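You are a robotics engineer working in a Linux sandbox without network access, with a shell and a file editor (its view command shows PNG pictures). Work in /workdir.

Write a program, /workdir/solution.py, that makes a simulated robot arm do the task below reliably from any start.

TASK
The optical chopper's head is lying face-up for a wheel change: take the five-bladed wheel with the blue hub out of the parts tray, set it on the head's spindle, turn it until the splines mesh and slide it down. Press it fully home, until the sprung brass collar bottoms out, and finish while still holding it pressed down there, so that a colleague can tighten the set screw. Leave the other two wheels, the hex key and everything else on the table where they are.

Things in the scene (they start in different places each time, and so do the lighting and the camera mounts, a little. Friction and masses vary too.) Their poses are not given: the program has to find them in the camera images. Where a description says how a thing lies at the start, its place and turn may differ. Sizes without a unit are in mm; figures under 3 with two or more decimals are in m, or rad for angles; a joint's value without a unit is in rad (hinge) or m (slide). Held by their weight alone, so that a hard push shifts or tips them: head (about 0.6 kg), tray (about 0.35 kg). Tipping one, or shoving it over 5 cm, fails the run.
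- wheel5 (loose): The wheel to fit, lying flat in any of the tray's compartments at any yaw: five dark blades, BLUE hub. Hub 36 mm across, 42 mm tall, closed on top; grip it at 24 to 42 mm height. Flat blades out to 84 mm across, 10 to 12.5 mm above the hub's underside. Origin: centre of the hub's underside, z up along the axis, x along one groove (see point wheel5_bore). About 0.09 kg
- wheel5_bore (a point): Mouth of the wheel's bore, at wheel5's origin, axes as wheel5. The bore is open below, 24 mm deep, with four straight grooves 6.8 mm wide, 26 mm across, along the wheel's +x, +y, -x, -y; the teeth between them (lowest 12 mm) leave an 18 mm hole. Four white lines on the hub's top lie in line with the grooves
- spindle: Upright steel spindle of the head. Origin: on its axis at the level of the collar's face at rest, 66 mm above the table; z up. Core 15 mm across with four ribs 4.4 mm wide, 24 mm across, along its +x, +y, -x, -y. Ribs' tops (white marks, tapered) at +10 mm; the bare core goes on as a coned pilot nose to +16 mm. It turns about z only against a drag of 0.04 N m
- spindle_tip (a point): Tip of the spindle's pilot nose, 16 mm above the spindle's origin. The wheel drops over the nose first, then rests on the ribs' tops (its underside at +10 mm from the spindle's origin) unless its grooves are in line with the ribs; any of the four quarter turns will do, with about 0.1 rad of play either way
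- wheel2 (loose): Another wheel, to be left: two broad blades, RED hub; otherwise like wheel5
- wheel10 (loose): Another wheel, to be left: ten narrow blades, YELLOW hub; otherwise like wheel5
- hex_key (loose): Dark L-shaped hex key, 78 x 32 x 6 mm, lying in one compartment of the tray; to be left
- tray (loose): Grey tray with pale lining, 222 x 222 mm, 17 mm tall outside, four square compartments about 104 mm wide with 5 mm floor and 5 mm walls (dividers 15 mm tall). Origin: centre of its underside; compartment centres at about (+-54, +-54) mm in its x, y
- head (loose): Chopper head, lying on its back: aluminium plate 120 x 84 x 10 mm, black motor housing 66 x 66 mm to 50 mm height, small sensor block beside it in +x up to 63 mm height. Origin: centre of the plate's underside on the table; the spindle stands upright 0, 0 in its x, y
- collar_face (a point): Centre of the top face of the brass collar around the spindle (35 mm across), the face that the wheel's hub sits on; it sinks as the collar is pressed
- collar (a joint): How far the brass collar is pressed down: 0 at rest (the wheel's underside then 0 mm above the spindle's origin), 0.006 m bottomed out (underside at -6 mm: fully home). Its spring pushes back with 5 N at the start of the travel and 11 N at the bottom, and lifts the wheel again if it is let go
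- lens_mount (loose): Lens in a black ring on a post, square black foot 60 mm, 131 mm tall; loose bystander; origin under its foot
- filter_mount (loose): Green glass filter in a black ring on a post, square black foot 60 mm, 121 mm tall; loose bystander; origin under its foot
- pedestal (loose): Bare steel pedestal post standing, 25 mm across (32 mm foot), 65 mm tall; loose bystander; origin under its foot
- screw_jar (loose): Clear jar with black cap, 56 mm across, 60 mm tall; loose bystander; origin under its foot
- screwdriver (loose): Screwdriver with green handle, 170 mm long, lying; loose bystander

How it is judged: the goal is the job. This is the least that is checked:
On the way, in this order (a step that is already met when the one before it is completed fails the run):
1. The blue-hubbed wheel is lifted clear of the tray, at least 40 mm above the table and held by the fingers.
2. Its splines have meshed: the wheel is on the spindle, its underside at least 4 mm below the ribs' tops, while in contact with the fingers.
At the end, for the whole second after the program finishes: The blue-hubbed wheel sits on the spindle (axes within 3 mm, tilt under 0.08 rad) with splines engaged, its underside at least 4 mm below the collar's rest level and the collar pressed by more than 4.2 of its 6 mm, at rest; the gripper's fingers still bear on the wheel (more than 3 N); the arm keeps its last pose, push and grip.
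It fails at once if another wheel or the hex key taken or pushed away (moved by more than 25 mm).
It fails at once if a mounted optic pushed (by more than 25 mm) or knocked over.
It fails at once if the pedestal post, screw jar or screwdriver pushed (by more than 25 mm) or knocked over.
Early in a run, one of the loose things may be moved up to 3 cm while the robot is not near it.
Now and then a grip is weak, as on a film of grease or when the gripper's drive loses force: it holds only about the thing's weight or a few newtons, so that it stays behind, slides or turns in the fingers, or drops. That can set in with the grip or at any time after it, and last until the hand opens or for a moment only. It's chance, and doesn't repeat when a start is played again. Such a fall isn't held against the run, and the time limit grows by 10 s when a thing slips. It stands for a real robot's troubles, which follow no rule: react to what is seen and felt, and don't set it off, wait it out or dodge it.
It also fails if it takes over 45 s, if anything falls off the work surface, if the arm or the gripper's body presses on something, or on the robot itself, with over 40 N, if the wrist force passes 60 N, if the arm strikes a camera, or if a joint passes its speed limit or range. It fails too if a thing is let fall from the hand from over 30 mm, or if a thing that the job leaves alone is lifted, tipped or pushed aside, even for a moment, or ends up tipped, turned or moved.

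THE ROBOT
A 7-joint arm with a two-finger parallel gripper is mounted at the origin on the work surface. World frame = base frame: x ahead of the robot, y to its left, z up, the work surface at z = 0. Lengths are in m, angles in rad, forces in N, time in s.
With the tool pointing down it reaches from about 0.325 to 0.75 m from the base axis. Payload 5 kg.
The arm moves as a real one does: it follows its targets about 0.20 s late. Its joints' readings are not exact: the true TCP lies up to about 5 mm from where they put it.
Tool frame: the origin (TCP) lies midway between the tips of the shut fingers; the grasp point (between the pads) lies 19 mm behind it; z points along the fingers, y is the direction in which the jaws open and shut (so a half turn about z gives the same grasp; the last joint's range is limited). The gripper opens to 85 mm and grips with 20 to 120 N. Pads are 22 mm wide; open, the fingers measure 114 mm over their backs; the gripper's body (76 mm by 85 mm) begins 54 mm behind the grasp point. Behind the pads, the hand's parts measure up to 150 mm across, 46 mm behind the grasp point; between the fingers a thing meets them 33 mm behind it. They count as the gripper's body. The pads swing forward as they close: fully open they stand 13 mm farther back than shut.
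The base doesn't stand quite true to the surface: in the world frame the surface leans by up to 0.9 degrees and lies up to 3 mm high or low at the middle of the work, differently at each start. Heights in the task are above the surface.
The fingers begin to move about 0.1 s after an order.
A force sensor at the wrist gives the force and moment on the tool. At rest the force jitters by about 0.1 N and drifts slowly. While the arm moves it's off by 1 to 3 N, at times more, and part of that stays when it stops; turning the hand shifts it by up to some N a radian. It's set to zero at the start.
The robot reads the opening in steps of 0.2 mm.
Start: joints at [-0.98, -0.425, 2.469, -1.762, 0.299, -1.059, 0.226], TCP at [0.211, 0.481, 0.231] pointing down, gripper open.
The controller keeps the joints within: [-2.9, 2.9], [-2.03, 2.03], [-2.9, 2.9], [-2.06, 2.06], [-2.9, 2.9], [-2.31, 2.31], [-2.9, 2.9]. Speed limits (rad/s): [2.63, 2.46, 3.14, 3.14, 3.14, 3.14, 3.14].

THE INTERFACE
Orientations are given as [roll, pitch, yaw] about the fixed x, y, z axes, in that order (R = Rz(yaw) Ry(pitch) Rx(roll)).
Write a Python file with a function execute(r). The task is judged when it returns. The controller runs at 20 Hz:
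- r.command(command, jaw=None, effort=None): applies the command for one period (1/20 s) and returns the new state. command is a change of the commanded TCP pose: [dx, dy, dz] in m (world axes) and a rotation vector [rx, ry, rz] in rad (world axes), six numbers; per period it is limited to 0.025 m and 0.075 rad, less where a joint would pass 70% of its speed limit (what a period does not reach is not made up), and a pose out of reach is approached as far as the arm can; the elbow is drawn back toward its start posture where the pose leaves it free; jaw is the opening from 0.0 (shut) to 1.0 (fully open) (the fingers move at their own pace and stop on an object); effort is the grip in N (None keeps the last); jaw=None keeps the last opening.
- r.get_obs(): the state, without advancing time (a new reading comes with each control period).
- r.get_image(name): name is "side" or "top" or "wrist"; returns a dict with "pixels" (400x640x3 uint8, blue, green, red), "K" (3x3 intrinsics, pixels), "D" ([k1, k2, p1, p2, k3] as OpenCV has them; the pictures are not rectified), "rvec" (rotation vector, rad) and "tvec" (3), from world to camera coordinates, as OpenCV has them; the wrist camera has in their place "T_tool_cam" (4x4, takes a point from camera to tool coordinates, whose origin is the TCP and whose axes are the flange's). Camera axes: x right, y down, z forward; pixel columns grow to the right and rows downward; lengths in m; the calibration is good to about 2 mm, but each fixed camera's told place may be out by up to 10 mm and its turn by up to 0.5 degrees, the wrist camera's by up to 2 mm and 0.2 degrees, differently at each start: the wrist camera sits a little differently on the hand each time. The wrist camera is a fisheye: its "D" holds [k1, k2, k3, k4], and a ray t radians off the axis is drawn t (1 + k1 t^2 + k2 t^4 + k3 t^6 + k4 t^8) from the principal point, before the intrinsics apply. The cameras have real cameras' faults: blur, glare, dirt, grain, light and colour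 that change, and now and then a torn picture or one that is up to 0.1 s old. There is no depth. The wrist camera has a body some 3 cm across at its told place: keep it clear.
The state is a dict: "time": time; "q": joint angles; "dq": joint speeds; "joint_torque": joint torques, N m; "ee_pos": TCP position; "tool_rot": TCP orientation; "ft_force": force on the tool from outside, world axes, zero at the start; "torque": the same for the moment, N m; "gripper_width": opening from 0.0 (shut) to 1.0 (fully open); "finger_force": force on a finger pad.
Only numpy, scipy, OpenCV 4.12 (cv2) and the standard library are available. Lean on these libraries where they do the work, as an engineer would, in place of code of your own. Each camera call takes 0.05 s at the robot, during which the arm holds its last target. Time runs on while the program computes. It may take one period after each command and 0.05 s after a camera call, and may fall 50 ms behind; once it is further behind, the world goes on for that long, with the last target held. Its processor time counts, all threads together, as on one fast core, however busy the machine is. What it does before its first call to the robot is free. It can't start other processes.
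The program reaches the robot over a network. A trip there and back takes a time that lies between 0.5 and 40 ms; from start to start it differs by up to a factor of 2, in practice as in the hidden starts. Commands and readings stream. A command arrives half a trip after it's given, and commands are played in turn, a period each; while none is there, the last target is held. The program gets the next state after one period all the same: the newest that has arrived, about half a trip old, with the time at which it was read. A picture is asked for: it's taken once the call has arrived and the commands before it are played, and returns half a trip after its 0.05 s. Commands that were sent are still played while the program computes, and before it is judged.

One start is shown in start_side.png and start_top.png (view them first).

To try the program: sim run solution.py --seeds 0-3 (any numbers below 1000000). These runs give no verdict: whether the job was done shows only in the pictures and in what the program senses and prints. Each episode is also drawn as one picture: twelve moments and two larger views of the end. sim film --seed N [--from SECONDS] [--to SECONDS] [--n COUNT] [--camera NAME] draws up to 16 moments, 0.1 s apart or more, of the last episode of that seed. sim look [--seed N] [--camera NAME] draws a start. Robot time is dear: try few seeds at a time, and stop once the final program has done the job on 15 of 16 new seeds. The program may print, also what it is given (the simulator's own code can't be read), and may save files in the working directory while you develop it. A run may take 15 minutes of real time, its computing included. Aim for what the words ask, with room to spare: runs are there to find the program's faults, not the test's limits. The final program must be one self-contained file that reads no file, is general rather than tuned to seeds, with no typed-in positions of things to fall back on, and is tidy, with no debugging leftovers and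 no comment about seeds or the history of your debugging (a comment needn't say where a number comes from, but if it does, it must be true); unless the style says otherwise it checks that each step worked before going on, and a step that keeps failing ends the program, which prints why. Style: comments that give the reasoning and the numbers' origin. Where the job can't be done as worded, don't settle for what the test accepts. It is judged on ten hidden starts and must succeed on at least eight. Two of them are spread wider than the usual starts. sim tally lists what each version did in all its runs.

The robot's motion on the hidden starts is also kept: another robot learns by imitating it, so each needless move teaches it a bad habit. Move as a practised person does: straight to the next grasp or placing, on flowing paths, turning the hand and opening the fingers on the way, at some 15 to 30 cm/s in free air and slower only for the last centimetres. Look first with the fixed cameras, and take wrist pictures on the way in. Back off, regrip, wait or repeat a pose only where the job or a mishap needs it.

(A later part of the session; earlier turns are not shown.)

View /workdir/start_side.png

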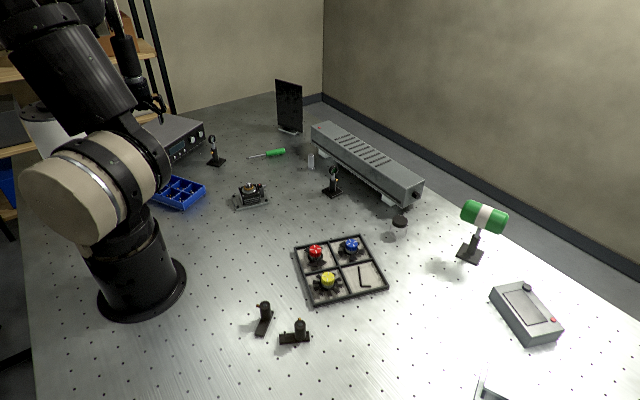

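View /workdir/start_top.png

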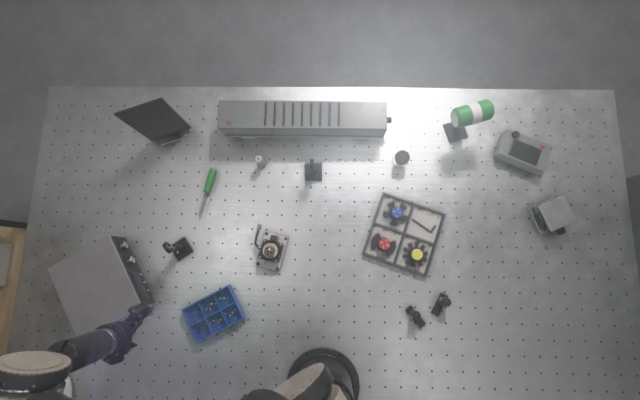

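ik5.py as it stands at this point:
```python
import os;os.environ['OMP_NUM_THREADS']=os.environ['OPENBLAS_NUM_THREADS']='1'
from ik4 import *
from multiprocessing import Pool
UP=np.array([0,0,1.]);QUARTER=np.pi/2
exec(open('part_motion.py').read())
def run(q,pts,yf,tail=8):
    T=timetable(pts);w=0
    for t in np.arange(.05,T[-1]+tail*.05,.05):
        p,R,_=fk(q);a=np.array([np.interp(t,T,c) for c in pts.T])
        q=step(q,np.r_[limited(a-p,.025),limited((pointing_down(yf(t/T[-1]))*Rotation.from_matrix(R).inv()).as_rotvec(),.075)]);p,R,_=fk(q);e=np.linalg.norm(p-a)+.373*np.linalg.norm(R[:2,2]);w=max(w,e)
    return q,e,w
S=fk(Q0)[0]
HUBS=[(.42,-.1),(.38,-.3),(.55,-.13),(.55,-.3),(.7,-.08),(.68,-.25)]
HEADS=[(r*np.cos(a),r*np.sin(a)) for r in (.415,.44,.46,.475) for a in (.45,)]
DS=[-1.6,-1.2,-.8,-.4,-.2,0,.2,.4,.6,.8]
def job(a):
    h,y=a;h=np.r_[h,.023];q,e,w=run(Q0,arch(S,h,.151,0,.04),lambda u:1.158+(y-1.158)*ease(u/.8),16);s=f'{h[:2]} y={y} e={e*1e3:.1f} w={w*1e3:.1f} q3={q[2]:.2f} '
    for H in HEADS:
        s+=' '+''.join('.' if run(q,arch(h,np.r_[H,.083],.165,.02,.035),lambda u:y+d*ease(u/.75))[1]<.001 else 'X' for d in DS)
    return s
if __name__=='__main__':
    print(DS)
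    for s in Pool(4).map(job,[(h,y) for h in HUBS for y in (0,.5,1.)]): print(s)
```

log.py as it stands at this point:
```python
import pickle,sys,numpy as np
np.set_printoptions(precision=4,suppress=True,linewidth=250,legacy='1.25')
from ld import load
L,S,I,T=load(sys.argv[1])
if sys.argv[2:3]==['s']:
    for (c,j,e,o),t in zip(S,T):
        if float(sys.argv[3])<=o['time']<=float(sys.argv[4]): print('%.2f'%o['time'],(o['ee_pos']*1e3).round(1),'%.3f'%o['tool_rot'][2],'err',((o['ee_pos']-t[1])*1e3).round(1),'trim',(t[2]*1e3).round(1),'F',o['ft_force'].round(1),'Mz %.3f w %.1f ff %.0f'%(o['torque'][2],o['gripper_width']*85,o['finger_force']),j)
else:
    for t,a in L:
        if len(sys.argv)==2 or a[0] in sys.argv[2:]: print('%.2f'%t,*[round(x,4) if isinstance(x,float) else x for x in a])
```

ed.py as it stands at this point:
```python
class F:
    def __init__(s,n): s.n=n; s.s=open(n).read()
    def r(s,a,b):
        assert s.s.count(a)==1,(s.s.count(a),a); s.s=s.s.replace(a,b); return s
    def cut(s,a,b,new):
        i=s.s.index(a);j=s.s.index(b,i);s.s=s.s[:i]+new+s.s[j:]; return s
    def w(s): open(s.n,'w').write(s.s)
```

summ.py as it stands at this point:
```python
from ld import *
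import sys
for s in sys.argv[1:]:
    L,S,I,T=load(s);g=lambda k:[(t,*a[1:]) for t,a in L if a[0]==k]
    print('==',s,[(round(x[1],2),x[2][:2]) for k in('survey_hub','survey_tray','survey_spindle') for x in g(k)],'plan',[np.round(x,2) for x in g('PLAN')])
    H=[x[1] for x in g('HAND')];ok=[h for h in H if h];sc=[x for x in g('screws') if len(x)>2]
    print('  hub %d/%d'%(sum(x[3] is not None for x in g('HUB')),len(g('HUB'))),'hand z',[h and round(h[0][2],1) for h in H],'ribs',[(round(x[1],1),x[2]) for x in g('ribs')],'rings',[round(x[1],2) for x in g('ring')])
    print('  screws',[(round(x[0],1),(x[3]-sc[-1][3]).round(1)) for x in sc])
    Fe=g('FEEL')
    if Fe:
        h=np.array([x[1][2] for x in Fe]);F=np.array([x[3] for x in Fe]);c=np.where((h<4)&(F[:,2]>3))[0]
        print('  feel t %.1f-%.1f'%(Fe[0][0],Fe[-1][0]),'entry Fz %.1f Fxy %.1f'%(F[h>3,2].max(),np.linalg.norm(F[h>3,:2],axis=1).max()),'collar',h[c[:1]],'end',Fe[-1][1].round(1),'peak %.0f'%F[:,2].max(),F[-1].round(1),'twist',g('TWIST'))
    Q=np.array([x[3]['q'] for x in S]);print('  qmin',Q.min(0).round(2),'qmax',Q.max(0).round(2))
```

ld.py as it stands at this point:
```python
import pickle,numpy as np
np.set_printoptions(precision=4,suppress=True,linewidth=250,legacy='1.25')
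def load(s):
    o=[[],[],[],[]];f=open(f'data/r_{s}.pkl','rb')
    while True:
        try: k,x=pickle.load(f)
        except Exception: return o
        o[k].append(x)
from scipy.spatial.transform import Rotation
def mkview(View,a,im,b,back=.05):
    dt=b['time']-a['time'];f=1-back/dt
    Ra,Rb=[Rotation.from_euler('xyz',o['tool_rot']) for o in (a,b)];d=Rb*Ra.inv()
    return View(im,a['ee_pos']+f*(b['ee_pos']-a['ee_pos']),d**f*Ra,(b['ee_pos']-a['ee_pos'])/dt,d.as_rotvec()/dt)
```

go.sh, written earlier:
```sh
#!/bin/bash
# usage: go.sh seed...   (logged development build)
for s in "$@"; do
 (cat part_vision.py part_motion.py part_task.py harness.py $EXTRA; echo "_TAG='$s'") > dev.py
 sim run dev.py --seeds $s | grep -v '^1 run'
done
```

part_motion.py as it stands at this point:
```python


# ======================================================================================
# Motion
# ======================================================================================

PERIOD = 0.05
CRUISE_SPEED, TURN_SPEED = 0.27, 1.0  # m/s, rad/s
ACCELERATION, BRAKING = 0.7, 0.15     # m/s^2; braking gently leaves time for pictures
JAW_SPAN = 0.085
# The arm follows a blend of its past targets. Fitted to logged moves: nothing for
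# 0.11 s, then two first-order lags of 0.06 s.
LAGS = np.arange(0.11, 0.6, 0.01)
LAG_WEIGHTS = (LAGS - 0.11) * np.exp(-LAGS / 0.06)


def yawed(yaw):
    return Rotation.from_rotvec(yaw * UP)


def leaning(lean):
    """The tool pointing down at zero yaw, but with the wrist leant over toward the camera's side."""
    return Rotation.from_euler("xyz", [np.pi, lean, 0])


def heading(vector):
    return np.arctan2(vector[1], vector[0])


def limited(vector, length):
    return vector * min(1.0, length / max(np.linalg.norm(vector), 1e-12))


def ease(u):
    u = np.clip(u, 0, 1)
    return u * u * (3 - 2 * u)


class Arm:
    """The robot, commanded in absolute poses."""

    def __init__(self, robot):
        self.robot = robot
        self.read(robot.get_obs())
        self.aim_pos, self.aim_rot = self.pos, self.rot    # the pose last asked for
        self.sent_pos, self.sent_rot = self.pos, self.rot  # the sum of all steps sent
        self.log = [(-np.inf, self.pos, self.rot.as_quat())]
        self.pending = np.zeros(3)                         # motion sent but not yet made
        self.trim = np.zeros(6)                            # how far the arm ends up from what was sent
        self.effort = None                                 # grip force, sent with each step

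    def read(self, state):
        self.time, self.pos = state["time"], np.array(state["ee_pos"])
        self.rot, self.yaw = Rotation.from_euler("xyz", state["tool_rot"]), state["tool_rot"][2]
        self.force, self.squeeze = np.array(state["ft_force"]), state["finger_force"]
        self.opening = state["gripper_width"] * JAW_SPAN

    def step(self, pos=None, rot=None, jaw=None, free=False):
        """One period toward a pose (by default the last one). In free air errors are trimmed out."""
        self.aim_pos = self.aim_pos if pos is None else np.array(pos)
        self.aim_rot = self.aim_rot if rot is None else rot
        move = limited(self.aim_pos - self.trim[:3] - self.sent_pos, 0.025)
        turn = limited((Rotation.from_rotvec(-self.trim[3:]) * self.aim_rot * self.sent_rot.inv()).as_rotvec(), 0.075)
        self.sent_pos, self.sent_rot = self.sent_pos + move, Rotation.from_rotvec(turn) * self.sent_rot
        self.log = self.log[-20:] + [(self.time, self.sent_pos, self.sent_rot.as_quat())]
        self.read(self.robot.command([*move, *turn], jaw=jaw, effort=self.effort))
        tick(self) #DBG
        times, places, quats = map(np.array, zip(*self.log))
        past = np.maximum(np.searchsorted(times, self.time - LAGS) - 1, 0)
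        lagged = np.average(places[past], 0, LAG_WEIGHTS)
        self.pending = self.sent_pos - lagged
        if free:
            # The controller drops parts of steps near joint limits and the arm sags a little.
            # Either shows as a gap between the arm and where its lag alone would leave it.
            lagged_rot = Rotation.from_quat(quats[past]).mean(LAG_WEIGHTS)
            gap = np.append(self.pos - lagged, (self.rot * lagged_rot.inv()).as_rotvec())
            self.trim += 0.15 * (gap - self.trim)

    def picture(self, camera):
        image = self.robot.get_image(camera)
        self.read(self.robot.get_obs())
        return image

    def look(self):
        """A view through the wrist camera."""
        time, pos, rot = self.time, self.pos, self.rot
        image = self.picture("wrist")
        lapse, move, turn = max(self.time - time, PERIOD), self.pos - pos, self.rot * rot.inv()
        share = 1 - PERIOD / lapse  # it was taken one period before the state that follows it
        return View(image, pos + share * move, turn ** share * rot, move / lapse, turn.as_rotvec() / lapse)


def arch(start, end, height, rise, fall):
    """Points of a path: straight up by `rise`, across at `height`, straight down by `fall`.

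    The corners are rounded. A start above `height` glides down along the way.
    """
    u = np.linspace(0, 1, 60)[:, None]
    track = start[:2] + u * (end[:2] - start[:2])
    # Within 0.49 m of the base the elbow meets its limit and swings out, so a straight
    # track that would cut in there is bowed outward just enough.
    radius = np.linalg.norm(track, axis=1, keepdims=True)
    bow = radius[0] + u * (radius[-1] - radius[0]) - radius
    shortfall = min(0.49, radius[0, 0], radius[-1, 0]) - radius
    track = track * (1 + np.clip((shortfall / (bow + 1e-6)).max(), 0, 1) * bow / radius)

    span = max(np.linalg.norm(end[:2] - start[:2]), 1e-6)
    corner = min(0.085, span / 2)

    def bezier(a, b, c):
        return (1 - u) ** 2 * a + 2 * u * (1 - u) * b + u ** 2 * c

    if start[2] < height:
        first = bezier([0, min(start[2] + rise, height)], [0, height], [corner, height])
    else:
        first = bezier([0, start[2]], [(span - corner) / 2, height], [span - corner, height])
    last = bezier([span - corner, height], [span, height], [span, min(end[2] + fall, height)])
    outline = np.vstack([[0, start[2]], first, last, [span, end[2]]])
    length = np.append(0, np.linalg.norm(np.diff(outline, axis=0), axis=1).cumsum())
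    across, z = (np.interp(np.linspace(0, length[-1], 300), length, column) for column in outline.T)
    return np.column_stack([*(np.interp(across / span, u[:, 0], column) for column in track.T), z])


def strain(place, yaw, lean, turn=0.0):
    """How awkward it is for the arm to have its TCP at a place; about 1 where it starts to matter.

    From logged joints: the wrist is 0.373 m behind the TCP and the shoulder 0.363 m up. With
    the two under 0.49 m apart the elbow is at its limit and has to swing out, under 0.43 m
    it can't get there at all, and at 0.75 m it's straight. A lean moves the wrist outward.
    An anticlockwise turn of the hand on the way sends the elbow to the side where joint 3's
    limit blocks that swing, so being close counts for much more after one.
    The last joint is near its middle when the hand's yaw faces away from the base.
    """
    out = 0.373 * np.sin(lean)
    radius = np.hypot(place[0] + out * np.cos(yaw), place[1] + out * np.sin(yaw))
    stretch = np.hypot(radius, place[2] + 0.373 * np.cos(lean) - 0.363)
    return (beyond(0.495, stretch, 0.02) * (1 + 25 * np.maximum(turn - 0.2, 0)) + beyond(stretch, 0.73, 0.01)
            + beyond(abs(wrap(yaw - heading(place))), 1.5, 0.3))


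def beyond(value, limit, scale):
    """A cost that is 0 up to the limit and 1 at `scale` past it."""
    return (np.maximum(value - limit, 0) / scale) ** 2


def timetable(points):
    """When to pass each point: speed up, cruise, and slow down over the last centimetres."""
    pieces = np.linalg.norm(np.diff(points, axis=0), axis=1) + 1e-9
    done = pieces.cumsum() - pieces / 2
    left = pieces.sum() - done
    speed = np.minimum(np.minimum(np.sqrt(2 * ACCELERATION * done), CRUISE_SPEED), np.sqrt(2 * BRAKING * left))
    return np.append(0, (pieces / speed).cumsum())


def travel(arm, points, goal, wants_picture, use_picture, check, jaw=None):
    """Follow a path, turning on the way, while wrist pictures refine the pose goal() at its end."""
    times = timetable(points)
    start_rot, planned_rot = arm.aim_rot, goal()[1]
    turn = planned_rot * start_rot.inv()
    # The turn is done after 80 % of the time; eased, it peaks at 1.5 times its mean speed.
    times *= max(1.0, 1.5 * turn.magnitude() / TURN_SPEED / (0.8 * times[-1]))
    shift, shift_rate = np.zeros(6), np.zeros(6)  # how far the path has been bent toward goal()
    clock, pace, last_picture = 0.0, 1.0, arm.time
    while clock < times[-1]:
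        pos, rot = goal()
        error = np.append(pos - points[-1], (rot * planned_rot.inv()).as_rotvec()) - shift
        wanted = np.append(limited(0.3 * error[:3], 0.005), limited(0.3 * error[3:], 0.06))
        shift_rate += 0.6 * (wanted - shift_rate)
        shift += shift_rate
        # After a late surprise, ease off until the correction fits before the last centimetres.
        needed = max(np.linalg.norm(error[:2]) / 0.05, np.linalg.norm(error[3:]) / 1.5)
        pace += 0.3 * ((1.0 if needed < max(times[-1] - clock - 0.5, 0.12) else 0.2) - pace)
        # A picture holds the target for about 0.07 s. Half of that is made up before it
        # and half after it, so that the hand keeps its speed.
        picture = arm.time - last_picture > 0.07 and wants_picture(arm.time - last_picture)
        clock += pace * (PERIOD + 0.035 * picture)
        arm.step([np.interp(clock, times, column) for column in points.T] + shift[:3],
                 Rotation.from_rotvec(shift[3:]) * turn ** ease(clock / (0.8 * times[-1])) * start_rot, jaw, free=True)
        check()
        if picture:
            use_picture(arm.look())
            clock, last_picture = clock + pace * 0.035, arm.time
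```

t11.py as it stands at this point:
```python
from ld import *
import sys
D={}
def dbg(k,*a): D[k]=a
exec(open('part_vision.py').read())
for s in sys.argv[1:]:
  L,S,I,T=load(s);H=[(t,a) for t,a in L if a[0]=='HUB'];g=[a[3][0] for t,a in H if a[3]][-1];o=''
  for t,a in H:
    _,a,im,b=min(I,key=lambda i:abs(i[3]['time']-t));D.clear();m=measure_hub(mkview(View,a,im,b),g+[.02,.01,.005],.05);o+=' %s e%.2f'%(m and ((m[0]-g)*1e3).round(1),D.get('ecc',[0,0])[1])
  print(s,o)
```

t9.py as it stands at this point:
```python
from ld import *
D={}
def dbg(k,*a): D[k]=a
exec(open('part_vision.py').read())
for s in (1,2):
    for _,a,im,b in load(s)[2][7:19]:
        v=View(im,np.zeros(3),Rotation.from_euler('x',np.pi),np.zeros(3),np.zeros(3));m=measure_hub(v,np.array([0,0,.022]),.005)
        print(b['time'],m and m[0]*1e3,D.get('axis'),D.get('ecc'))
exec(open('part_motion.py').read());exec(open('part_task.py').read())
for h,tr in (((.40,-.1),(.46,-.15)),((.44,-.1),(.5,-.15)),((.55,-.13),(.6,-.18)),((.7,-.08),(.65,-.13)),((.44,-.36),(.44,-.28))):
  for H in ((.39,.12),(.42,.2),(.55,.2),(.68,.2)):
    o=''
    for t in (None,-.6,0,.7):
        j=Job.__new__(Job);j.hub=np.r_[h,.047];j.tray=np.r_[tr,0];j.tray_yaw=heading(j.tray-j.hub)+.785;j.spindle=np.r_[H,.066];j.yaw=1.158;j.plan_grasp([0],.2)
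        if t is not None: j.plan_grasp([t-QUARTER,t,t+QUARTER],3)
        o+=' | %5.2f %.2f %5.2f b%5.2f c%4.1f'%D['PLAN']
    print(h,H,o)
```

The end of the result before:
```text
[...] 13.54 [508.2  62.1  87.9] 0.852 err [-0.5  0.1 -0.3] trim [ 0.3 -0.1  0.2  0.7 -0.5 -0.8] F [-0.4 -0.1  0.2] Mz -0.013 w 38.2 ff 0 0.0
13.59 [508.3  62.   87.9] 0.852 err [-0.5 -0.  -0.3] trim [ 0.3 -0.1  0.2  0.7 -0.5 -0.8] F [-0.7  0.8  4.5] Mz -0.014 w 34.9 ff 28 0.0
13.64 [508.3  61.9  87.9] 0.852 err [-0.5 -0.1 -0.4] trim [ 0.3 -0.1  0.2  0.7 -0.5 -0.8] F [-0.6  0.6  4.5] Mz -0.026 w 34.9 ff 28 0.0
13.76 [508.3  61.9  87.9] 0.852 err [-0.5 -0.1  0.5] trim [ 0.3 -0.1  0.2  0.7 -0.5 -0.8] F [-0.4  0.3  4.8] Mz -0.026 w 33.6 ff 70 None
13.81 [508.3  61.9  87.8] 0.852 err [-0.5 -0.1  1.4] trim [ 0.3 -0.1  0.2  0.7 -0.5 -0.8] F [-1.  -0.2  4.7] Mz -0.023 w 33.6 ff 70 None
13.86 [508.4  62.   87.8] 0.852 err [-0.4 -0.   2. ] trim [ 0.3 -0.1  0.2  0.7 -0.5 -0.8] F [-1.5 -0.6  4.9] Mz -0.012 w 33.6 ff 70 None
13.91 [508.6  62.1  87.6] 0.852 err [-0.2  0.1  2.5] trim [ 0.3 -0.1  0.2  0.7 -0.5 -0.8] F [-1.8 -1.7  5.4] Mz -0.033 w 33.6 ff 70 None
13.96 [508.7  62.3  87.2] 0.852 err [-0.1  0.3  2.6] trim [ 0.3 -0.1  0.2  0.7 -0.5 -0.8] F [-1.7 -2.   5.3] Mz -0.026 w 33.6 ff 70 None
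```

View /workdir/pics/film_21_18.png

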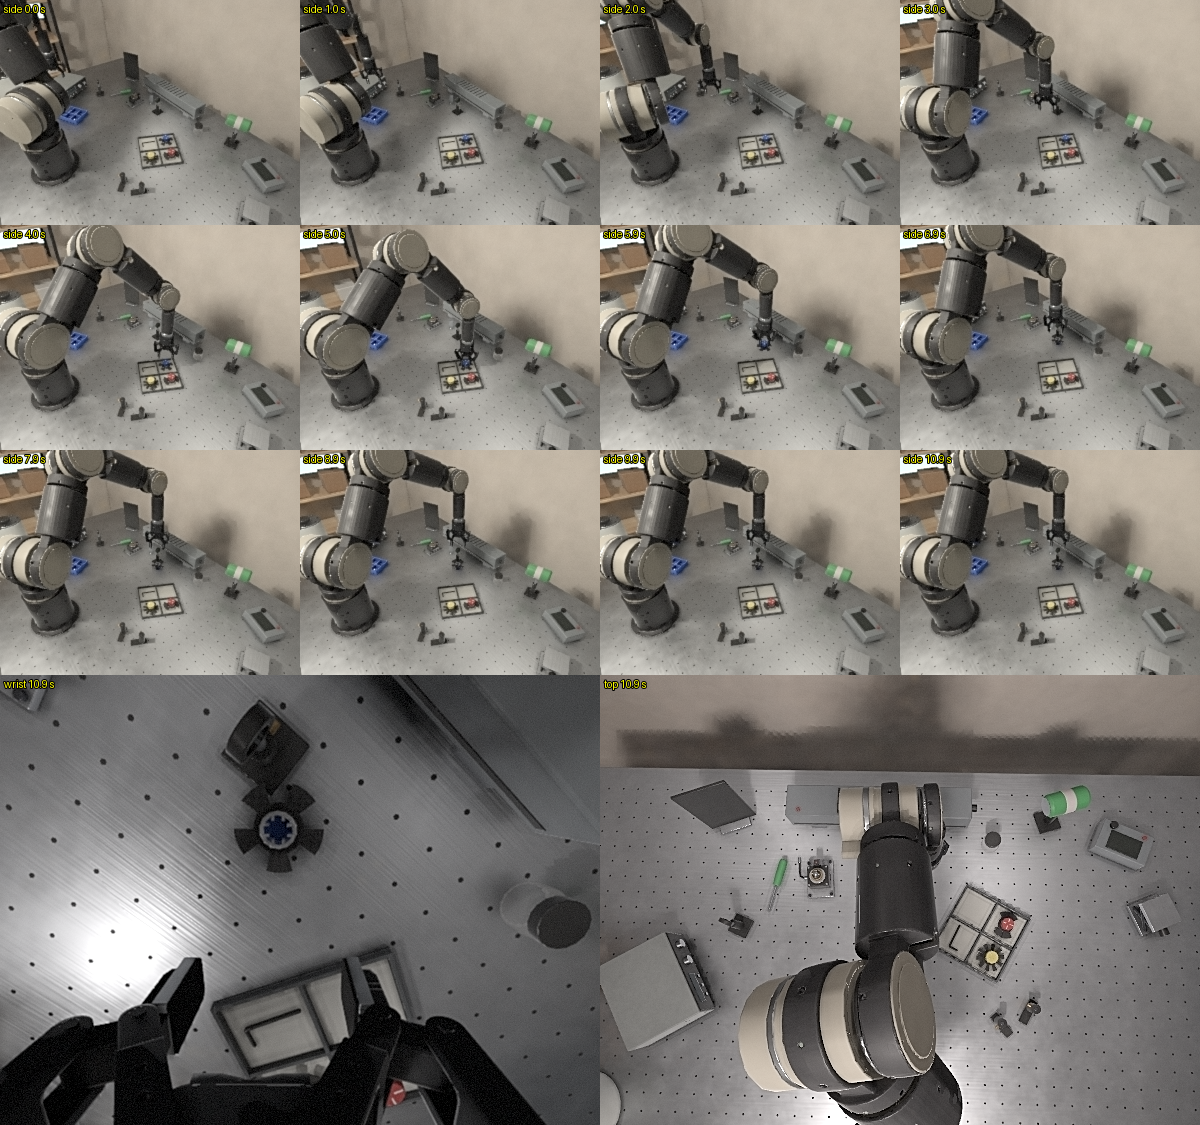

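```bash
cd /workdir; sed -i 's/^exec(open(.part_motion.py.).read())/&\npointing_down=lambda y:yawed(y)*leaning(0)/' ik5.py; cat > ik6.py <<'E'
from ik5 import *
def f(a):
    x,yaw=a;o=f'x={x} yaw={yaw}'
    for y in np.arange(-.12,-.46,-.03):
        q,e,w=run(Q0,arch(S,np.r_[x,y,.022],.151,0,.04),lambda u:1.158+(yaw-1.158)*ease(u/.8),10)
        o+=' %5.2f:%s'%(y,'E%3.0f'%(e*1e3) if e>.001 else '%.2f'%q[2] if q[0]<-2.895 else '  . ')
    return o
for s in Pool(4).map(f,[(x,y) for y in (.5,1.2) for x in (.38,.44,.5,.56,.62,.68,.72)]): print(s)
E
python3 ik6.py; python3 log.py 17 HUB | tail -1
```

```text
x=0.38 yaw=0.5 -0.12:E 30 -0.15:E 20 -0.18:E  9 -0.21:  .  -0.24:  .  -0.27:  .  -0.30:2.62 -0.33:2.41 -0.36:2.09 -0.39:E 70 -0.42:E129 -0.45:E150
x=0.44 yaw=0.5 -0.12:  .  -0.15:  .  -0.18:  .  -0.21:  .  -0.24:  .  -0.27:2.77 -0.30:2.63 -0.33:2.45 -0.36:2.17 -0.39:E 61 -0.42:E 96 -0.45:E126
x=0.5 yaw=0.5 -0.12:  .  -0.15:  .  -0.18:  .  -0.21:  .  -0.24:  .  -0.27:2.75 -0.30:2.61 -0.33:2.43 -0.36:2.10 -0.39:E 54 -0.42:E 88 -0.45:E166
x=0.56 yaw=0.5 -0.12:  .  -0.15:  .  -0.18:  .  -0.21:  .  -0.24:  .  -0.27:2.71 -0.30:2.56 -0.33:2.33 -0.36:E 32 -0.39:E 86 -0.42:E141 -0.45:E187
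x=0.62 yaw=0.5 -0.12:  .  -0.15:  .  -0.18:  .  -0.21:  .  -0.24:  .  -0.27:2.62 -0.30:2.41 -0.33:E 18 -0.36:E 75 -0.39:E135 -0.42:E176 -0.45:E219
x=0.68 yaw=0.5 -0.12:  .  -0.15:  .  -0.18:  .  -0.21:  .  -0.24:2.63 -0.27:2.35 -0.30:E 41 -0.33:E 90 -0.36:E132 -0.39:E171 -0.42:E208 -0.45:E243
x=0.72 yaw=0.5 -0.12:  .  -0.15:  .  -0.18:  .  -0.21:2.65 -0.24:2.15 -0.27:E 50 -0.30:E 91 -0.33:E129 -0.36:E165 -0.39:E199 -0.42:E233 -0.45:E266
x=0.38 yaw=1.2 -0.12:E 30 -0.15:E 20 -0.18:E  9 -0.21:  .  -0.24:  .  -0.27:  .  -0.30:2.62 -0.33:2.41 -0.36:2.09 -0.39:E 67 -0.42:E100 -0.45:E153
x=0.44 yaw=1.2 -0.12:  .  -0.15:  .  -0.18:  .  -0.21:  .  -0.24:  .  -0.27:2.77 -0.30:2.63 -0.33:2.45 -0.36:2.17 -0.39:E 64 -0.42:E 91 -0.45:E147
x=0.5 yaw=1.2 -0.12:  .  -0.15:  .  -0.18:  .  -0.21:  .  -0.24:  .  -0.27:2.75 -0.30:2.61 -0.33:2.43 -0.36:2.10 -0.39:E 67 -0.42:E122 -0.45:E162
x=0.56 yaw=1.2 -0.12:  .  -0.15:  .  -0.18:  .  -0.21:  .  -0.24:  .  -0.27:2.71 -0.30:2.56 -0.33:2.33 -0.36:E 32 -0.39:E 87 -0.42:E139 -0.45:E188
x=0.62 yaw=1.2 -0.12:  .  -0.15:  .  -0.18:  .  -0.21:  .  -0.24:2.76 -0.27:2.62 -0.30:2.41 -0.33:E 18 -0.36:E 75 -0.39:E126 -0.42:E177 -0.45:E219
x=0.68 yaw=1.2 -0.12:  .  -0.15:  .  -0.18:  .  -0.21:  .  -0.24:2.63 -0.27:2.35 -0.30:E 41 -0.33:E 90 -0.36:E132 -0.39:E171 -0.42:E207 -0.45:E254
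x=0.72 yaw=1.2 -0.12:  .  -0.15:  .  -0.18:  .  -0.21:2.65 -0.24:2.15 -0.27:E 50 -0.30:E 91 -0.33:E129 -0.36:E165 -0.39:E199 -0.42:E233 -0.45:E266
14.61 HUB [ 0.4618 -0.3782  0.0208] [-0.     -0.0001  0.    ] (array([ 0.4631, -0.3913,  0.0425]), array([0., 0., 1.]), array([0.9999, 0.012 , 0.    ]))
```

```bash
cd /workdir; python3 - <<'E'
from ed import F
f=F('part_motion.py')
f.cut('''    """How awkward''',"\n\ndef beyond",'''    """How awkward it is for the arm to have its TCP at a place; about 1 where it starts to matter.

    It's the wrist's place that counts, and a lean moves that. The numbers come from a model
    of the arm fitted to logged joint readings.
    """
    out = TOOL_LENGTH * np.sin(lean)
    x, y = place[0] + out * np.cos(yaw), place[1] + out * np.sin(yaw)
    stretch = np.hypot(np.hypot(x, y), place[2] + TOOL_LENGTH * np.cos(lean) - SHOULDER_HEIGHT)
    # Under 0.49 m from the shoulder the elbow is at its limit and has to swing out. After an
    # anticlockwise `turn` of the hand it swings the wrong way, where joint 3's limit stops it.
    cramped = beyond(0.495, stretch, 0.02) * (1 + 25 * np.maximum(turn - 0.2, 0))
    outstretched = beyond(stretch, 0.73, 0.01)
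    # To the right, joint 1's limit ends the reach at this curve, and begins to tell 75 mm before it.
    rightmost = -0.375 + 1.7 * (x - 0.44) ** 2
    # The last joint is near its middle when the hand's yaw faces away from the base.
    twisted = beyond(abs(wrap(yaw - heading(place))), 1.8, 0.25)
    return cramped + outstretched + beyond(rightmost + 0.075, y, 0.025) + twisted
''')
f.r("JAW_SPAN = 0.085\n","JAW_SPAN = 0.085\nTOOL_LENGTH, SHOULDER_HEIGHT = 0.373, 0.363  # wrist to TCP, table to shoulder; fitted to joint readings\n")
f.w()
E
cat > ik7.py <<'E'
from ik5 import *
def dbg(*a):pass
exec(open('part_vision.py').read());exec(open('part_motion.py').read());exec(open('part_task.py').read())
def go(q,pts,R1):
    T=timetable(pts);R0=Rotation.from_matrix(fk(q)[1]);d=R1*R0.inv();w=0;m=0
    for t in np.arange(.05,T[-1]+.6,.05):
        p,R,_=fk(q);a=np.array([np.interp(t,T,c) for c in pts.T]);Rt=d**ease(t/T[-1]/.8)*R0
        q=step(q,np.r_[limited(a-p,.025),limited((Rt*Rotation.from_matrix(R).inv()).as_rotvec(),.075)]);p,R,_=fk(q);e=np.linalg.norm(p-a)+.373*(Rt*Rotation.from_matrix(R).inv()).magnitude();w=max(w,np.linalg.norm(p-a))
    return q,e,w
def f(s):
    g=np.random.default_rng(s)
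    while 1:
        tr=np.r_[g.uniform(.42,.68),g.uniform(-.33,-.07),.016];ty=g.uniform(0,6.3);h=tr+[.076*np.cos(ty+.785),.076*np.sin(ty+.785),.03];H=np.r_[g.uniform(.39,.69),g.uniform(.06,.33),.066]
        if apart(tr,H)>.21 and np.hypot(*h[:2])<.75 and np.hypot(*H[:2])<.74: break
    j=Job.__new__(Job);j.hub,j.tray,j.tray_yaw,j.spindle,j.yaw=h,tr,ty,H,1.158;j.hub_sightings=[];j.ribs=None;j.blocked_yaws=[];j.hub_axis=UP;j.plan_grasp(.2)
    rib=g.uniform(0,1.57);j.hub_sightings=[(h,UP,np.array([1.,0,0]))];j.ribs=rib if np.hypot(*H[:2])<.63 and g.random()<.85 else None;j.plan_grasp(3);known=j.ribs is not None
    p,R=j.grasp_pose();q,e,w=go(Q0,arch(S,p,.151,0,.04),R);y0=j.lifting_yaw=j.yaw;j.yaw=j.fitting_yaw;j.ribs=rib
    j.grip_sightings=[(GRIP_DEPTH*UP,UP,yawed(-y0).apply([1,0,0]))];p2,R2=j.hover_pose();q2,e2,w2=go(q,arch(p,p2-.028*UP,.165,.02,.038),R2)
    b=wrap(heading(H-h)-j.yaw);l=j.hand.as_euler('xyz')[1]
    return max(e,e2)>.001 or max(w,w2)>.01 or abs(b)>1.75,l,f'{h[:2]} {H[:2]} {known} yaw {y0:.2f}->{j.yaw:.2f} lean {l:.2f} b {b:.2f} e {e*1e3:.0f} {e2*1e3:.0f} w {w*1e3:.0f} {w2*1e3:.0f} {q2.round(2)}'
R=Pool(4).map(f,range(600))
for r in R:
    if r[0]: print(r[2])
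print(np.histogram([r[1] for r in R],[-1,.01,.11,.21,.4])[0])
E
python3 ik7.py
```

```text
[ 0.4336 -0.0473] [0.6266 0.2949] False yaw -0.24->-1.20 lean 0.12 b 2.26 e 0 0 w 0 0 [-2.18 -1.01  2.72 -1.13  0.55 -1.06  1.66]
[ 0.7008 -0.1474] [0.3997 0.0736] False yaw 1.26->0.20 lean 0.30 b 2.30 e 0 0 w 0 0 [-2.03 -0.8   2.52 -1.89  0.66 -0.98 -0.11]
[ 0.3497 -0.1228] [0.6699 0.0883] False yaw -0.84->-1.37 lean 0.28 b 1.95 e 0 0 w 0 0 [-2.56 -1.04  2.66 -1.11  0.77 -1.14  1.33]
[ 0.3685 -0.241 ] [0.663  0.1455] False yaw -0.19->-0.84 lean 0.12 b 1.76 e 0 0 w 0 0 [-2.42 -1.03  2.76 -1.07  0.5  -1.15  1.13]
[ 0.548  -0.2847] [0.3903 0.229 ] False yaw 0.96->0.01 lean 0.10 b 1.86 e 0 0 w 0 0 [-1.66 -0.72  2.49 -1.98  0.74 -0.77  0.34]
[ 0.3872 -0.1544] [0.6298 0.264 ] False yaw -0.29->-0.99 lean 0.15 b 2.03 e 0 0 w 0 0 [-2.26 -1.01  2.76 -1.11  0.53 -1.1   1.41]
[ 0.4039 -0.0427] [0.6583 0.226 ] False yaw -0.54->-1.62 lean 0.15 b 2.43 e 0 0 w 0 0 [-2.22 -1.04  2.55 -1.19  0.74 -1.03  1.83]
[ 0.6178 -0.1543] [0.4421 0.0745] False yaw 0.91->0.09 lean 0.10 b 2.13 e 0 0 w 0 0 [-2.   -0.7   2.53 -2.    0.66 -0.75 -0.  ]
[ 0.4245 -0.1372] [0.6789 0.1504] False yaw -0.34->-1.14 lean 0.10 b 1.98 e 0 0 w 0 0 [-2.41 -1.04  2.74 -1.07  0.5  -1.12  1.42]
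[373 103  76  48]
```

```bash
cd /workdir; cat > fd.py <<'E'
_st=strain
def strain(p,y,l,t=0.): return _st(p,y,l,t)+2000*(l-.3)**2
E
(./go.sh 17; EXTRA=fb.py ./go.sh 18; EXTRA=fd.py ./go.sh 3); python3 summ.py 17 18 3
```

```text
seed 17: ran (15.63 s, 0.09 s of it while the program computed)
  peaks (forces smoothed over 0.04 s; joint_speed as a share of its limit): {'wrist_N': 18.11, 'joint_speed': 0.26}
  printed:
    The wheel is home, held down with 18 N.
    after [-1.2  1.8 17.1] 82.24 73; after [-1.4  1.9 17.3] 82.23 73; after [-1.3  1.8 17.2] 82.23 73; 
seed 17 drawn, picture: /workdir/pics/film_22_17.png
seed 18: ran (26.08 s, 0.11 s of it while the program computed)
  peaks (forces smoothed over 0.04 s; joint_speed as a share of its limit): {'wrist_N': 24.49, 'joint_speed': 0.26}
  printed:
    10.0 s: the wheel sits on the spindle's nose
    17.3 s: injected
    19.1 s: the grip is too weak to press with
    The wheel is home, held down with 19 N.
    after [-3.1 -2.2 18.2] 84.07 73; after [-2.9 -2.2 18.3] 84.08 73; after [-3.1 -2.1 18.4] 84.08 73; 
seed 18 drawn, picture: /workdir/pics/film_23_18.png
seed 3: ran (17.13 s, 0.12 s of it while the program computed)
  peaks (forces smoothed over 0.04 s; joint_speed as a share of its limit): {'wrist_N': 29.0, 'joint_speed': 0.25}
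  printed:
    The wheel is home, held down with 26 N.
    after [ 1.3  3.3 24. ] 76.49 74; after [ 1.5  3.5 23.6] 76.5 74; after [ 1.4  3.4 24. ] 76.5 74; 
seed 3 drawn, picture: /workdir/pics/film_24_3.png
== 17 [(0.35, array([ 0.453, -0.375])), (0.57, array([ 0.441, -0.303])), (1.24, array([0.447, 0.15 ]))] plan [array([0.12, 1.16, 0.2 , 1.16, 0.42, 1.71]), array([3.85, 1.16, 0.25, 1.13, 0.46, 2.  ])]
  hub 7/7 hand z [22.6, 22.8, 23.0, 23.8, 22.7, 22.7, 22.5, 22.5, 22.0, 21.8, 22.0] ribs [(1.0, 89), (0.9, 0)] rings [0.12, 0.12, 0.12]
  screws [(2.1, array([-1.5, 16.4, -0.6])), (8.4, array([0.8, 1.4, 2. ])), (8.8, array([0., 0., 0.]))]
  feel t 9.5-13.2 entry Fz 4.3 Fxy 2.7 collar [-0.415] end [-0.1  0.1 -6.4] peak 19 [-1.4  2.3 18.5] twist []
  qmin [-2.89 -1.01  2.28 -1.9   0.17 -1.07 -1.58] qmax [-0.98 -0.41  2.6  -1.69  0.52 -0.64  0.23]
== 18 [(0.35, array([ 0.561, -0.207])), (0.52, array([ 0.495, -0.234])), (1.27, array([0.645, 0.234]))] plan [array([ 0.12,  1.46,  0.  ,  1.46, -0.08,  0.02]), array([ 3.3 ,  1.46,  0.  ,  1.46, -0.07,  0.02])]
  hub 12/12 hand z [22.3, 21.8, 23.8, 23.4, 23.0, 22.8, 22.9, 22.7, 23.0, 22.8, 23.0, 23.0, 22.7, 23.2, 23.2, 23.1, 22.8, 23.0, 22.6, 22.6, 23.7, 21.6, 21.5] ribs [(1.6, 84), (1.0, 85), (1.2, 84), (1.1, 85)] rings [0.07, 0.12, 0.12, 0.13, 0.12]
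  screws [(7.6, array([-0.6, -0.8, -1.1])), (7.8, array([-0.5, -0.6, -1.2])), (8.0, array([-0.5, -0.4, -0.1])), (8.2, array([-0.3, -0.3, -0.2])), (8.5, array([-0.2, -0.2,  0. ])), (8.7, array([ 0.1, -0. , -0.6])), (11.6, array([-0.2, -0.4, -0.8])), (11.8, array([-0.4, -0.4, -1.4])), (12.0, array([-0.3, -0.4,  0.4])), (12.2, array([-0.3, -0.2,  0.7])), (12.5, array([-0.2, -0.2,  1.1])), (12.7, array([-0.2, -0.4, -0.4])), (12.8, array([-0.3, -0.4, -0.2])), (13.1, array([0., 0., 0.]))]
  feel t 8.8-23.7 entry Fz 27.7 Fxy 3.4 collar [-0.3179] end [ 1.7 -2.  -5.9] peak 28 [-3.6 -0.  18.5] twist [(9.2833,)]
  qmin [-2.84 -1.03  2.47 -1.96  0.28 -1.26 -1.69] qmax [-0.98 -0.39  2.79 -1.    0.42 -0.74  0.23]
== 3 [(0.33, array([ 0.411, -0.222])), (0.54, array([ 0.465, -0.165])), (1.07, array([0.504, 0.147]))] plan [array([0.12, 0.91, 0.3 , 0.91, 0.42, 2.05]), array([3.29, 0.91, 0.3 , 0.34, 0.92, 2.33])]
  hub 7/7 hand z [23.1, 22.5, 22.8, 22.4, 21.8, 21.7, 21.7, 22.2, 21.9, 21.8, 21.7, 21.6, 20.9] ribs [(1.0, 62), (0.7, 65)] rings [0.08, 0.11, 0.11, 0.12]
  screws [(2.1, array([-1.4, -0.8, -0. ])), (7.4, array([0.1, 0.3, 0.3])), (7.6, array([0.1, 0.3, 0.6])), (7.8, array([-0.1,  0.2,  0.1])), (8.1, array([0.2, 0.1, 0.4])), (8.3, array([0., 0., 0.]))]
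  feel t 8.8-14.8 entry Fz 8.8 Fxy 2.3 collar [-1.1196] end [-0.2 -0.  -6.8] peak 30 [ 1.   4.6 25.9] twist [(9.6,)]
  qmin [-2.51 -0.96  2.39 -2.06  0.19 -1.38 -0.98] qmax [-0.98 -0.43  2.72 -1.33  0.56 -0.55  0.23]
```

```bash
cd /workdir; cat > t13.py <<'E'
from ld import *
import sys
for s in sys.argv[1:]:
    L,S,I,T=load(s);Fe=[(t,a) for t,a in L if a[0]=='FEEL'];h=np.array([a[1] for t,a in Fe]);F=np.array([a[3] for t,a in Fe]);y=S[-1][3]['tool_rot'][2];R=Rotation.from_euler('z',-y)
    i=np.argmax(F[:,2]*(h[:,2]>3));m=(h[:,2]<7)&(h[:,2]>2)
    print(s,'lean %.2f'%S[-1][3]['tool_rot'][1],'bore',R.apply(h[i]).round(1),'F',R.apply(F[i]).round(1),'after',R.apply(F[m].mean(0)).round(1),'endz %.1f'%h[-1,2])
E
python3 t13.py 0 1 2 3 4 5 8 10 11 14 15 17; python3 log.py 3 FEEL | sed -n 10,50p; python3 log.py 18 s 18.4 19.3
```

```text
0 lean -0.00 bore [0.2 0.3 9.2] F [-0.3 -1.1  2.3] after [-1.1 -0.4 -0.1] endz -6.3
1 lean 0.10 bore [0.2 0.6 8.8] F [-0.5 -0.7  3. ] after [-0.7 -0.7  0.6] endz -6.6
2 lean 0.00 bore [-0.1  0.   8.9] F [-0.7  0.1  2.9] after [-1.1 -0.6 -0. ] endz -6.6
3 lean 0.30 bore [-0.3  0.  11.2] F [-2.1  0.5  8.8] after [-1.5  0.1  0.3] endz -6.8
4 lean 0.00 bore [ 0.8  0.1 10.6] F [-0.8 -0.1  1.6] after [-1.1 -0.9  0.9] endz -4.9
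5 lean -0.00 bore [ 0.3  0.  11.1] F [-0.5 -0.3  3.2] after [-0.3 -1.   0.3] endz -7.5
8 lean 0.00 bore [ 0.6  0.5 17.7] F [ 0.4 -0.4  1. ] after [ 0.4 -0.   0.1] endz -4.2
10 lean 0.00 bore [ 0.1 -0.3  8.7] F [-1.7 -0.6  6.3] after [-1.  -1.   0.4] endz -6.5
11 lean 0.10 bore [0.  0.3 9.5] F [-1.5  1.3  5.7] after [-0.3 -0.1  0.2] endz -8.7
14 lean 0.00 bore [ 0.2 -0.3  5.2] F [-1.1  0.2  0.9] after [-0.9  0.4  0.4] endz -5.3
15 lean 0.00 bore [ 0.1  0.1 10.5] F [ 0.4 -0.1  1.1] after [-0.5 -1.   0.4] endz -5.4
17 lean 0.25 bore [0.2 0.3 9. ] F [-1.8 -0.1  4.3] after [-0.6 -0.3  0.5] endz -6.4
9.20 FEEL [ 0.2125  0.4931 16.5909] 3.2921 [-0.4447 -0.2871  0.2925] 70.9469
9.25 FEEL [ 0.1913  0.427  15.7457] 3.005 [-0.674  -0.2343  0.6511] 70.9471
9.30 FEEL [ 0.1226  0.3384 14.8819] 2.605 [-0.6869 -0.536   0.7609] 70.9472
9.35 FEEL [ 0.0616  0.2658 14.0485] 2.1589 [-0.8686 -0.2092  0.2475] 70.9471
9.40 FEEL [-0.0136  0.1986 13.3129] 1.7738 [-1.1783 -0.6061  1.1884] 70.9845
9.45 FEEL [-0.1584  0.0847 12.683 ] 1.4946 [-1.9499 -0.9379  2.7388] 71.0544
9.50 FEEL [-0.2677  0.0167 12.1372] 1.2994 [-1.9291 -1.2114  4.8946] 71.1697
9.55 FEEL [-0.3174 -0.0248 11.6844] 1.1969 [-2.2033 -0.7719  7.4637] 71.4979
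9.60 FEEL [-0.2857 -0.0649 11.2028] -1.3031 [-2.1503 -0.3337  8.8156] 71.5561
9.65 FEEL [-0.2976 -0.1057 10.7782] -1.7467 [-1.1867 -0.9006 -0.0447] 70.9902
9.70 FEEL [-0.3629 -0.0623 10.5247] -1.8499 [-1.3809 -0.8954  0.2357] 70.9788
9.75 FEEL [-0.4443 -0.0371 10.5649] -1.6597 [-0.7265 -0.4443  0.3227] 70.9714
9.80 FEEL [-0.3275 -0.2023 10.8089] -1.2661 [-1.4649 -0.0835  0.2696] 70.9722
9.85 FEEL [-0.1897 -0.3313 11.1075] -0.8183 [-1.2388 -0.6603  0.1203] 70.9712
9.90 FEEL [-0.1673 -0.3073 11.3884] -0.3879 [-1.4023 -0.6756  0.3334] 70.9711
9.95 FEEL [-0.0599 -0.2429 11.5693] -0.0575 [-1.5085 -0.6751  0.3257] 70.97
10.00 FEEL [-0.0188 -0.1589 11.6225] 0.1455 [-1.533  -0.7499  0.1228] 70.9703
10.05 FEEL [-0.1118 -0.1005 11.5793] 0.2526 [-1.2816 -0.4627  0.3202] 70.9729
10.10 FEEL [-0.2525 -0.0492 11.4858] 0.3096 [-0.8635 -0.3039  0.4705] 70.9747
10.15 FEEL [-0.4078  0.0058 11.3513] 0.3256 [-0.8825 -0.4553  0.3853] 70.9753
10.20 FEEL [-0.5139 -0.0075 11.1905] 0.3153 [-0.8856 -0.5198  0.6198] 70.9755
10.25 FEEL [-0.4748  0.0111 10.986 ] 0.2609 [-0.8834 -0.871   0.3403] 70.9751
10.30 FEEL [-0.3934  0.0483 10.7887] 0.2133 [-1.273  -1.1012  0.7032] 70.9751
10.35 FEEL [-0.3397  0.0998 10.6606] 0.235 [-1.5588 -0.9785  0.4129] 70.9748
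10.40 FEEL [-0.2942  0.122  10.5149] 0.2392 [-1.7119 -0.8822  0.2455] 70.975
10.45 FEEL [-0.2465  0.166  10.378 ] 0.2521 [-2.077  -0.9768  0.4532] 70.9749
10.50 FEEL [-0.1448  0.1981 10.2684] 0.292 [-2.0862 -0.9004  0.9008] 70.9749
10.55 FEEL [-0.0612  0.2442 10.1583] 0.3316 [-1.8209 -0.7785  0.6123] 70.9749
10.60 FEEL [-0.0057  0.282  10.0244] 0.3475 [-1.7775 -0.8727  0.5106] 70.9747
10.65 FEEL [0.0575 0.3505 9.8987] 0.3714 [-2.0178 -0.8704  0.1406] 70.9746
10.70 FEEL [0.1261 0.4012 9.7653] 0.3878 [-1.5198 -1.0492  0.3993] 70.9745
10.75 FEEL [0.1917 0.4479 9.6372] 0.4095 [-1.4403 -0.9556  0.1579] 70.9742
10.80 FEEL [0.1699 0.4514 9.4654] 0.3877 [-1.5927 -0.8303  0.4605] 70.9742
10.85 FEEL [0.1269 0.3904 9.2903] 0.3627 [-1.0444 -0.5908  0.4265] 70.9767
10.90 FEEL [0.0491 0.3266 9.1076] 0.3302 [-1.1958 -0.6898  0.7269] 70.9788
10.95 FEEL [-0.0099  0.3252  8.9459] 0.3185 [-1.0818 -0.0822  0.9959] 70.9825
11.00 FEEL [-0.0652  0.2822  8.7943] 0.3171 [-0.858  -0.652   0.4685] 70.9756
11.05 FEEL [-0.1301  0.2304  8.6224] 0.2954 [-1.1597 -0.5462  0.6233] 70.9762
11.10 FEEL [-0.1588  0.1964  8.4645] 0.2875 [-1.016  -0.5746  0.4413] 70.9762
11.15 FEEL [-0.1553  0.18    8.3167] 0.2897 [-0.9985 -0.73    0.4132] 70.9765
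11.20 FEEL [-0.2059  0.1846  8.1506] 0.2738 [-1.0657 -0.2321  0.5836] 70.9766
18.42 [651.5 263.5  92.5] 1.954 err [0.6 1.1 3.6] trim [ 0.1  0.4  0.4  1.1  0.2 -0.3] F [-0.2 -2.4 -0.1] Mz 0.052 w 63.8 ff 0 None
18.47 [651.2 263.   91.2] 1.954 err [0.3 0.6 2.3] trim [ 0.1  0.4  0.5  1.2 -0.  -0.3] F [ 0.2 -2.3  0.4] Mz 0.029 w 63.8 ff 0 0.0
18.52 [651.  262.6  90. ] 1.955 err [0.1 0.2 1.1] trim [ 0.1  0.4  0.5  1.2 -0.  -0.3] F [ 0.7 -2.2  0.1] Mz 0.037 w 63.8 ff 0 0.0
18.57 [650.7 262.4  89. ] 1.955 err [-0.2  0.1  0.1] trim [ 0.1  0.4  0.5  1.2 -0.  -0.3] F [-0.5 -2.5 -0.2] Mz 0.037 w 60.3 ff 0 0.0
18.62 [650.5 262.3  88.3] 1.955 err [-0.4 -0.  -0.6] trim [ 0.1  0.4  0.5  1.2 -0.  -0.3] F [ 0.2 -2.2  0.3] Mz 0.032 w 53.1 ff 0 0.0
18.67 [650.4 262.4  88.1] 1.956 err [-0.5  0.  -0.9] trim [ 0.1  0.4  0.5  1.2 -0.  -0.3] F [-0.  -2.4  0.2] Mz 0.045 w 45.7 ff 0 0.0
18.72 [650.4 262.4  88. ] 1.956 err [-0.4  0.  -0.9] trim [ 0.1  0.4  0.5  1.2 -0.  -0.3] F [-0.  -2.4  0.1] Mz 0.041 w 38.2 ff 0 0.0
18.77 [650.5 262.4  88.1] 1.956 err [-0.4  0.1 -0.9] trim [ 0.1  0.4  0.5  1.2 -0.  -0.3] F [-0.5 -2.8  4. ] Mz 0.035 w 34.9 ff 28 0.0
18.82 [650.5 262.4  88.2] 1.956 err [-0.3  0.1 -0.8] trim [ 0.1  0.4  0.5  1.2 -0.  -0.3] F [-1.  -2.3  4.2] Mz 0.032 w 34.9 ff 28 0.0
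18.93 [650.7 262.3  88.4] 1.955 err [-0.1 -0.1  0.4] trim [ 0.1  0.4  0.5  1.2 -0.  -0.3] F [-0.8 -1.8  4.2] Mz 0.041 w 33.6 ff 71 None
18.98 [650.8 262.2  88.5] 1.955 err [-0.  -0.2  1.4] trim [ 0.1  0.4  0.5  1.2 -0.  -0.3] F [-0.4 -1.8  1.9] Mz 0.034 w 33.6 ff 71 None
19.03 [650.9 262.2  88.4] 1.955 err [ 0.1 -0.2  2.2] trim [ 0.1  0.4  0.5  1.2 -0.  -0.3] F [ 0.1 -1.8 -0.5] Mz 0.028 w 35.2 ff 17 None
19.08 [651.1 262.1  88.3] 1.955 err [ 0.2 -0.2  2.7] trim [ 0.1  0.4  0.5  1.2 -0.  -0.3] F [ 0.2 -2.   1.3] Mz 0.036 w 35.4 ff 10 None
19.13 [651.1 262.2  88. ] 1.955 err [ 0.3 -0.1  3. ] trim [ 0.1  0.4  0.5  1.2 -0.  -0.3] F [-0.  -2.4  1.1] Mz 0.031 w 35.4 ff 10 None
19.18 [651.1 262.3  87.5] 1.955 err [ 0.3 -0.1  2.5] trim [ 0.1  0.4  0.5  1.2 -0.  -0.3] F [ 0.3 -1.9  1.3] Mz 0.039 w 35.4 ff 9 0.75
19.23 [651.1 262.3  86.8] 1.955 err [ 0.3 -0.1  1.8] trim [ 0.1  0.4  0.5  1.2 -0.  -0.3] F [ 0.1 -1.8  0.6] Mz 0.027 w 35.4 ff 9 0.75
19.28 [651.  262.3  86. ] 1.955 err [ 0.1 -0.1  1. ] trim [ 0.1  0.4  0.5  1.2 -0.  -0.3] F [ 0.7 -2.4 -0.4] Mz 0.042 w 38.9 ff 0 0.75
```

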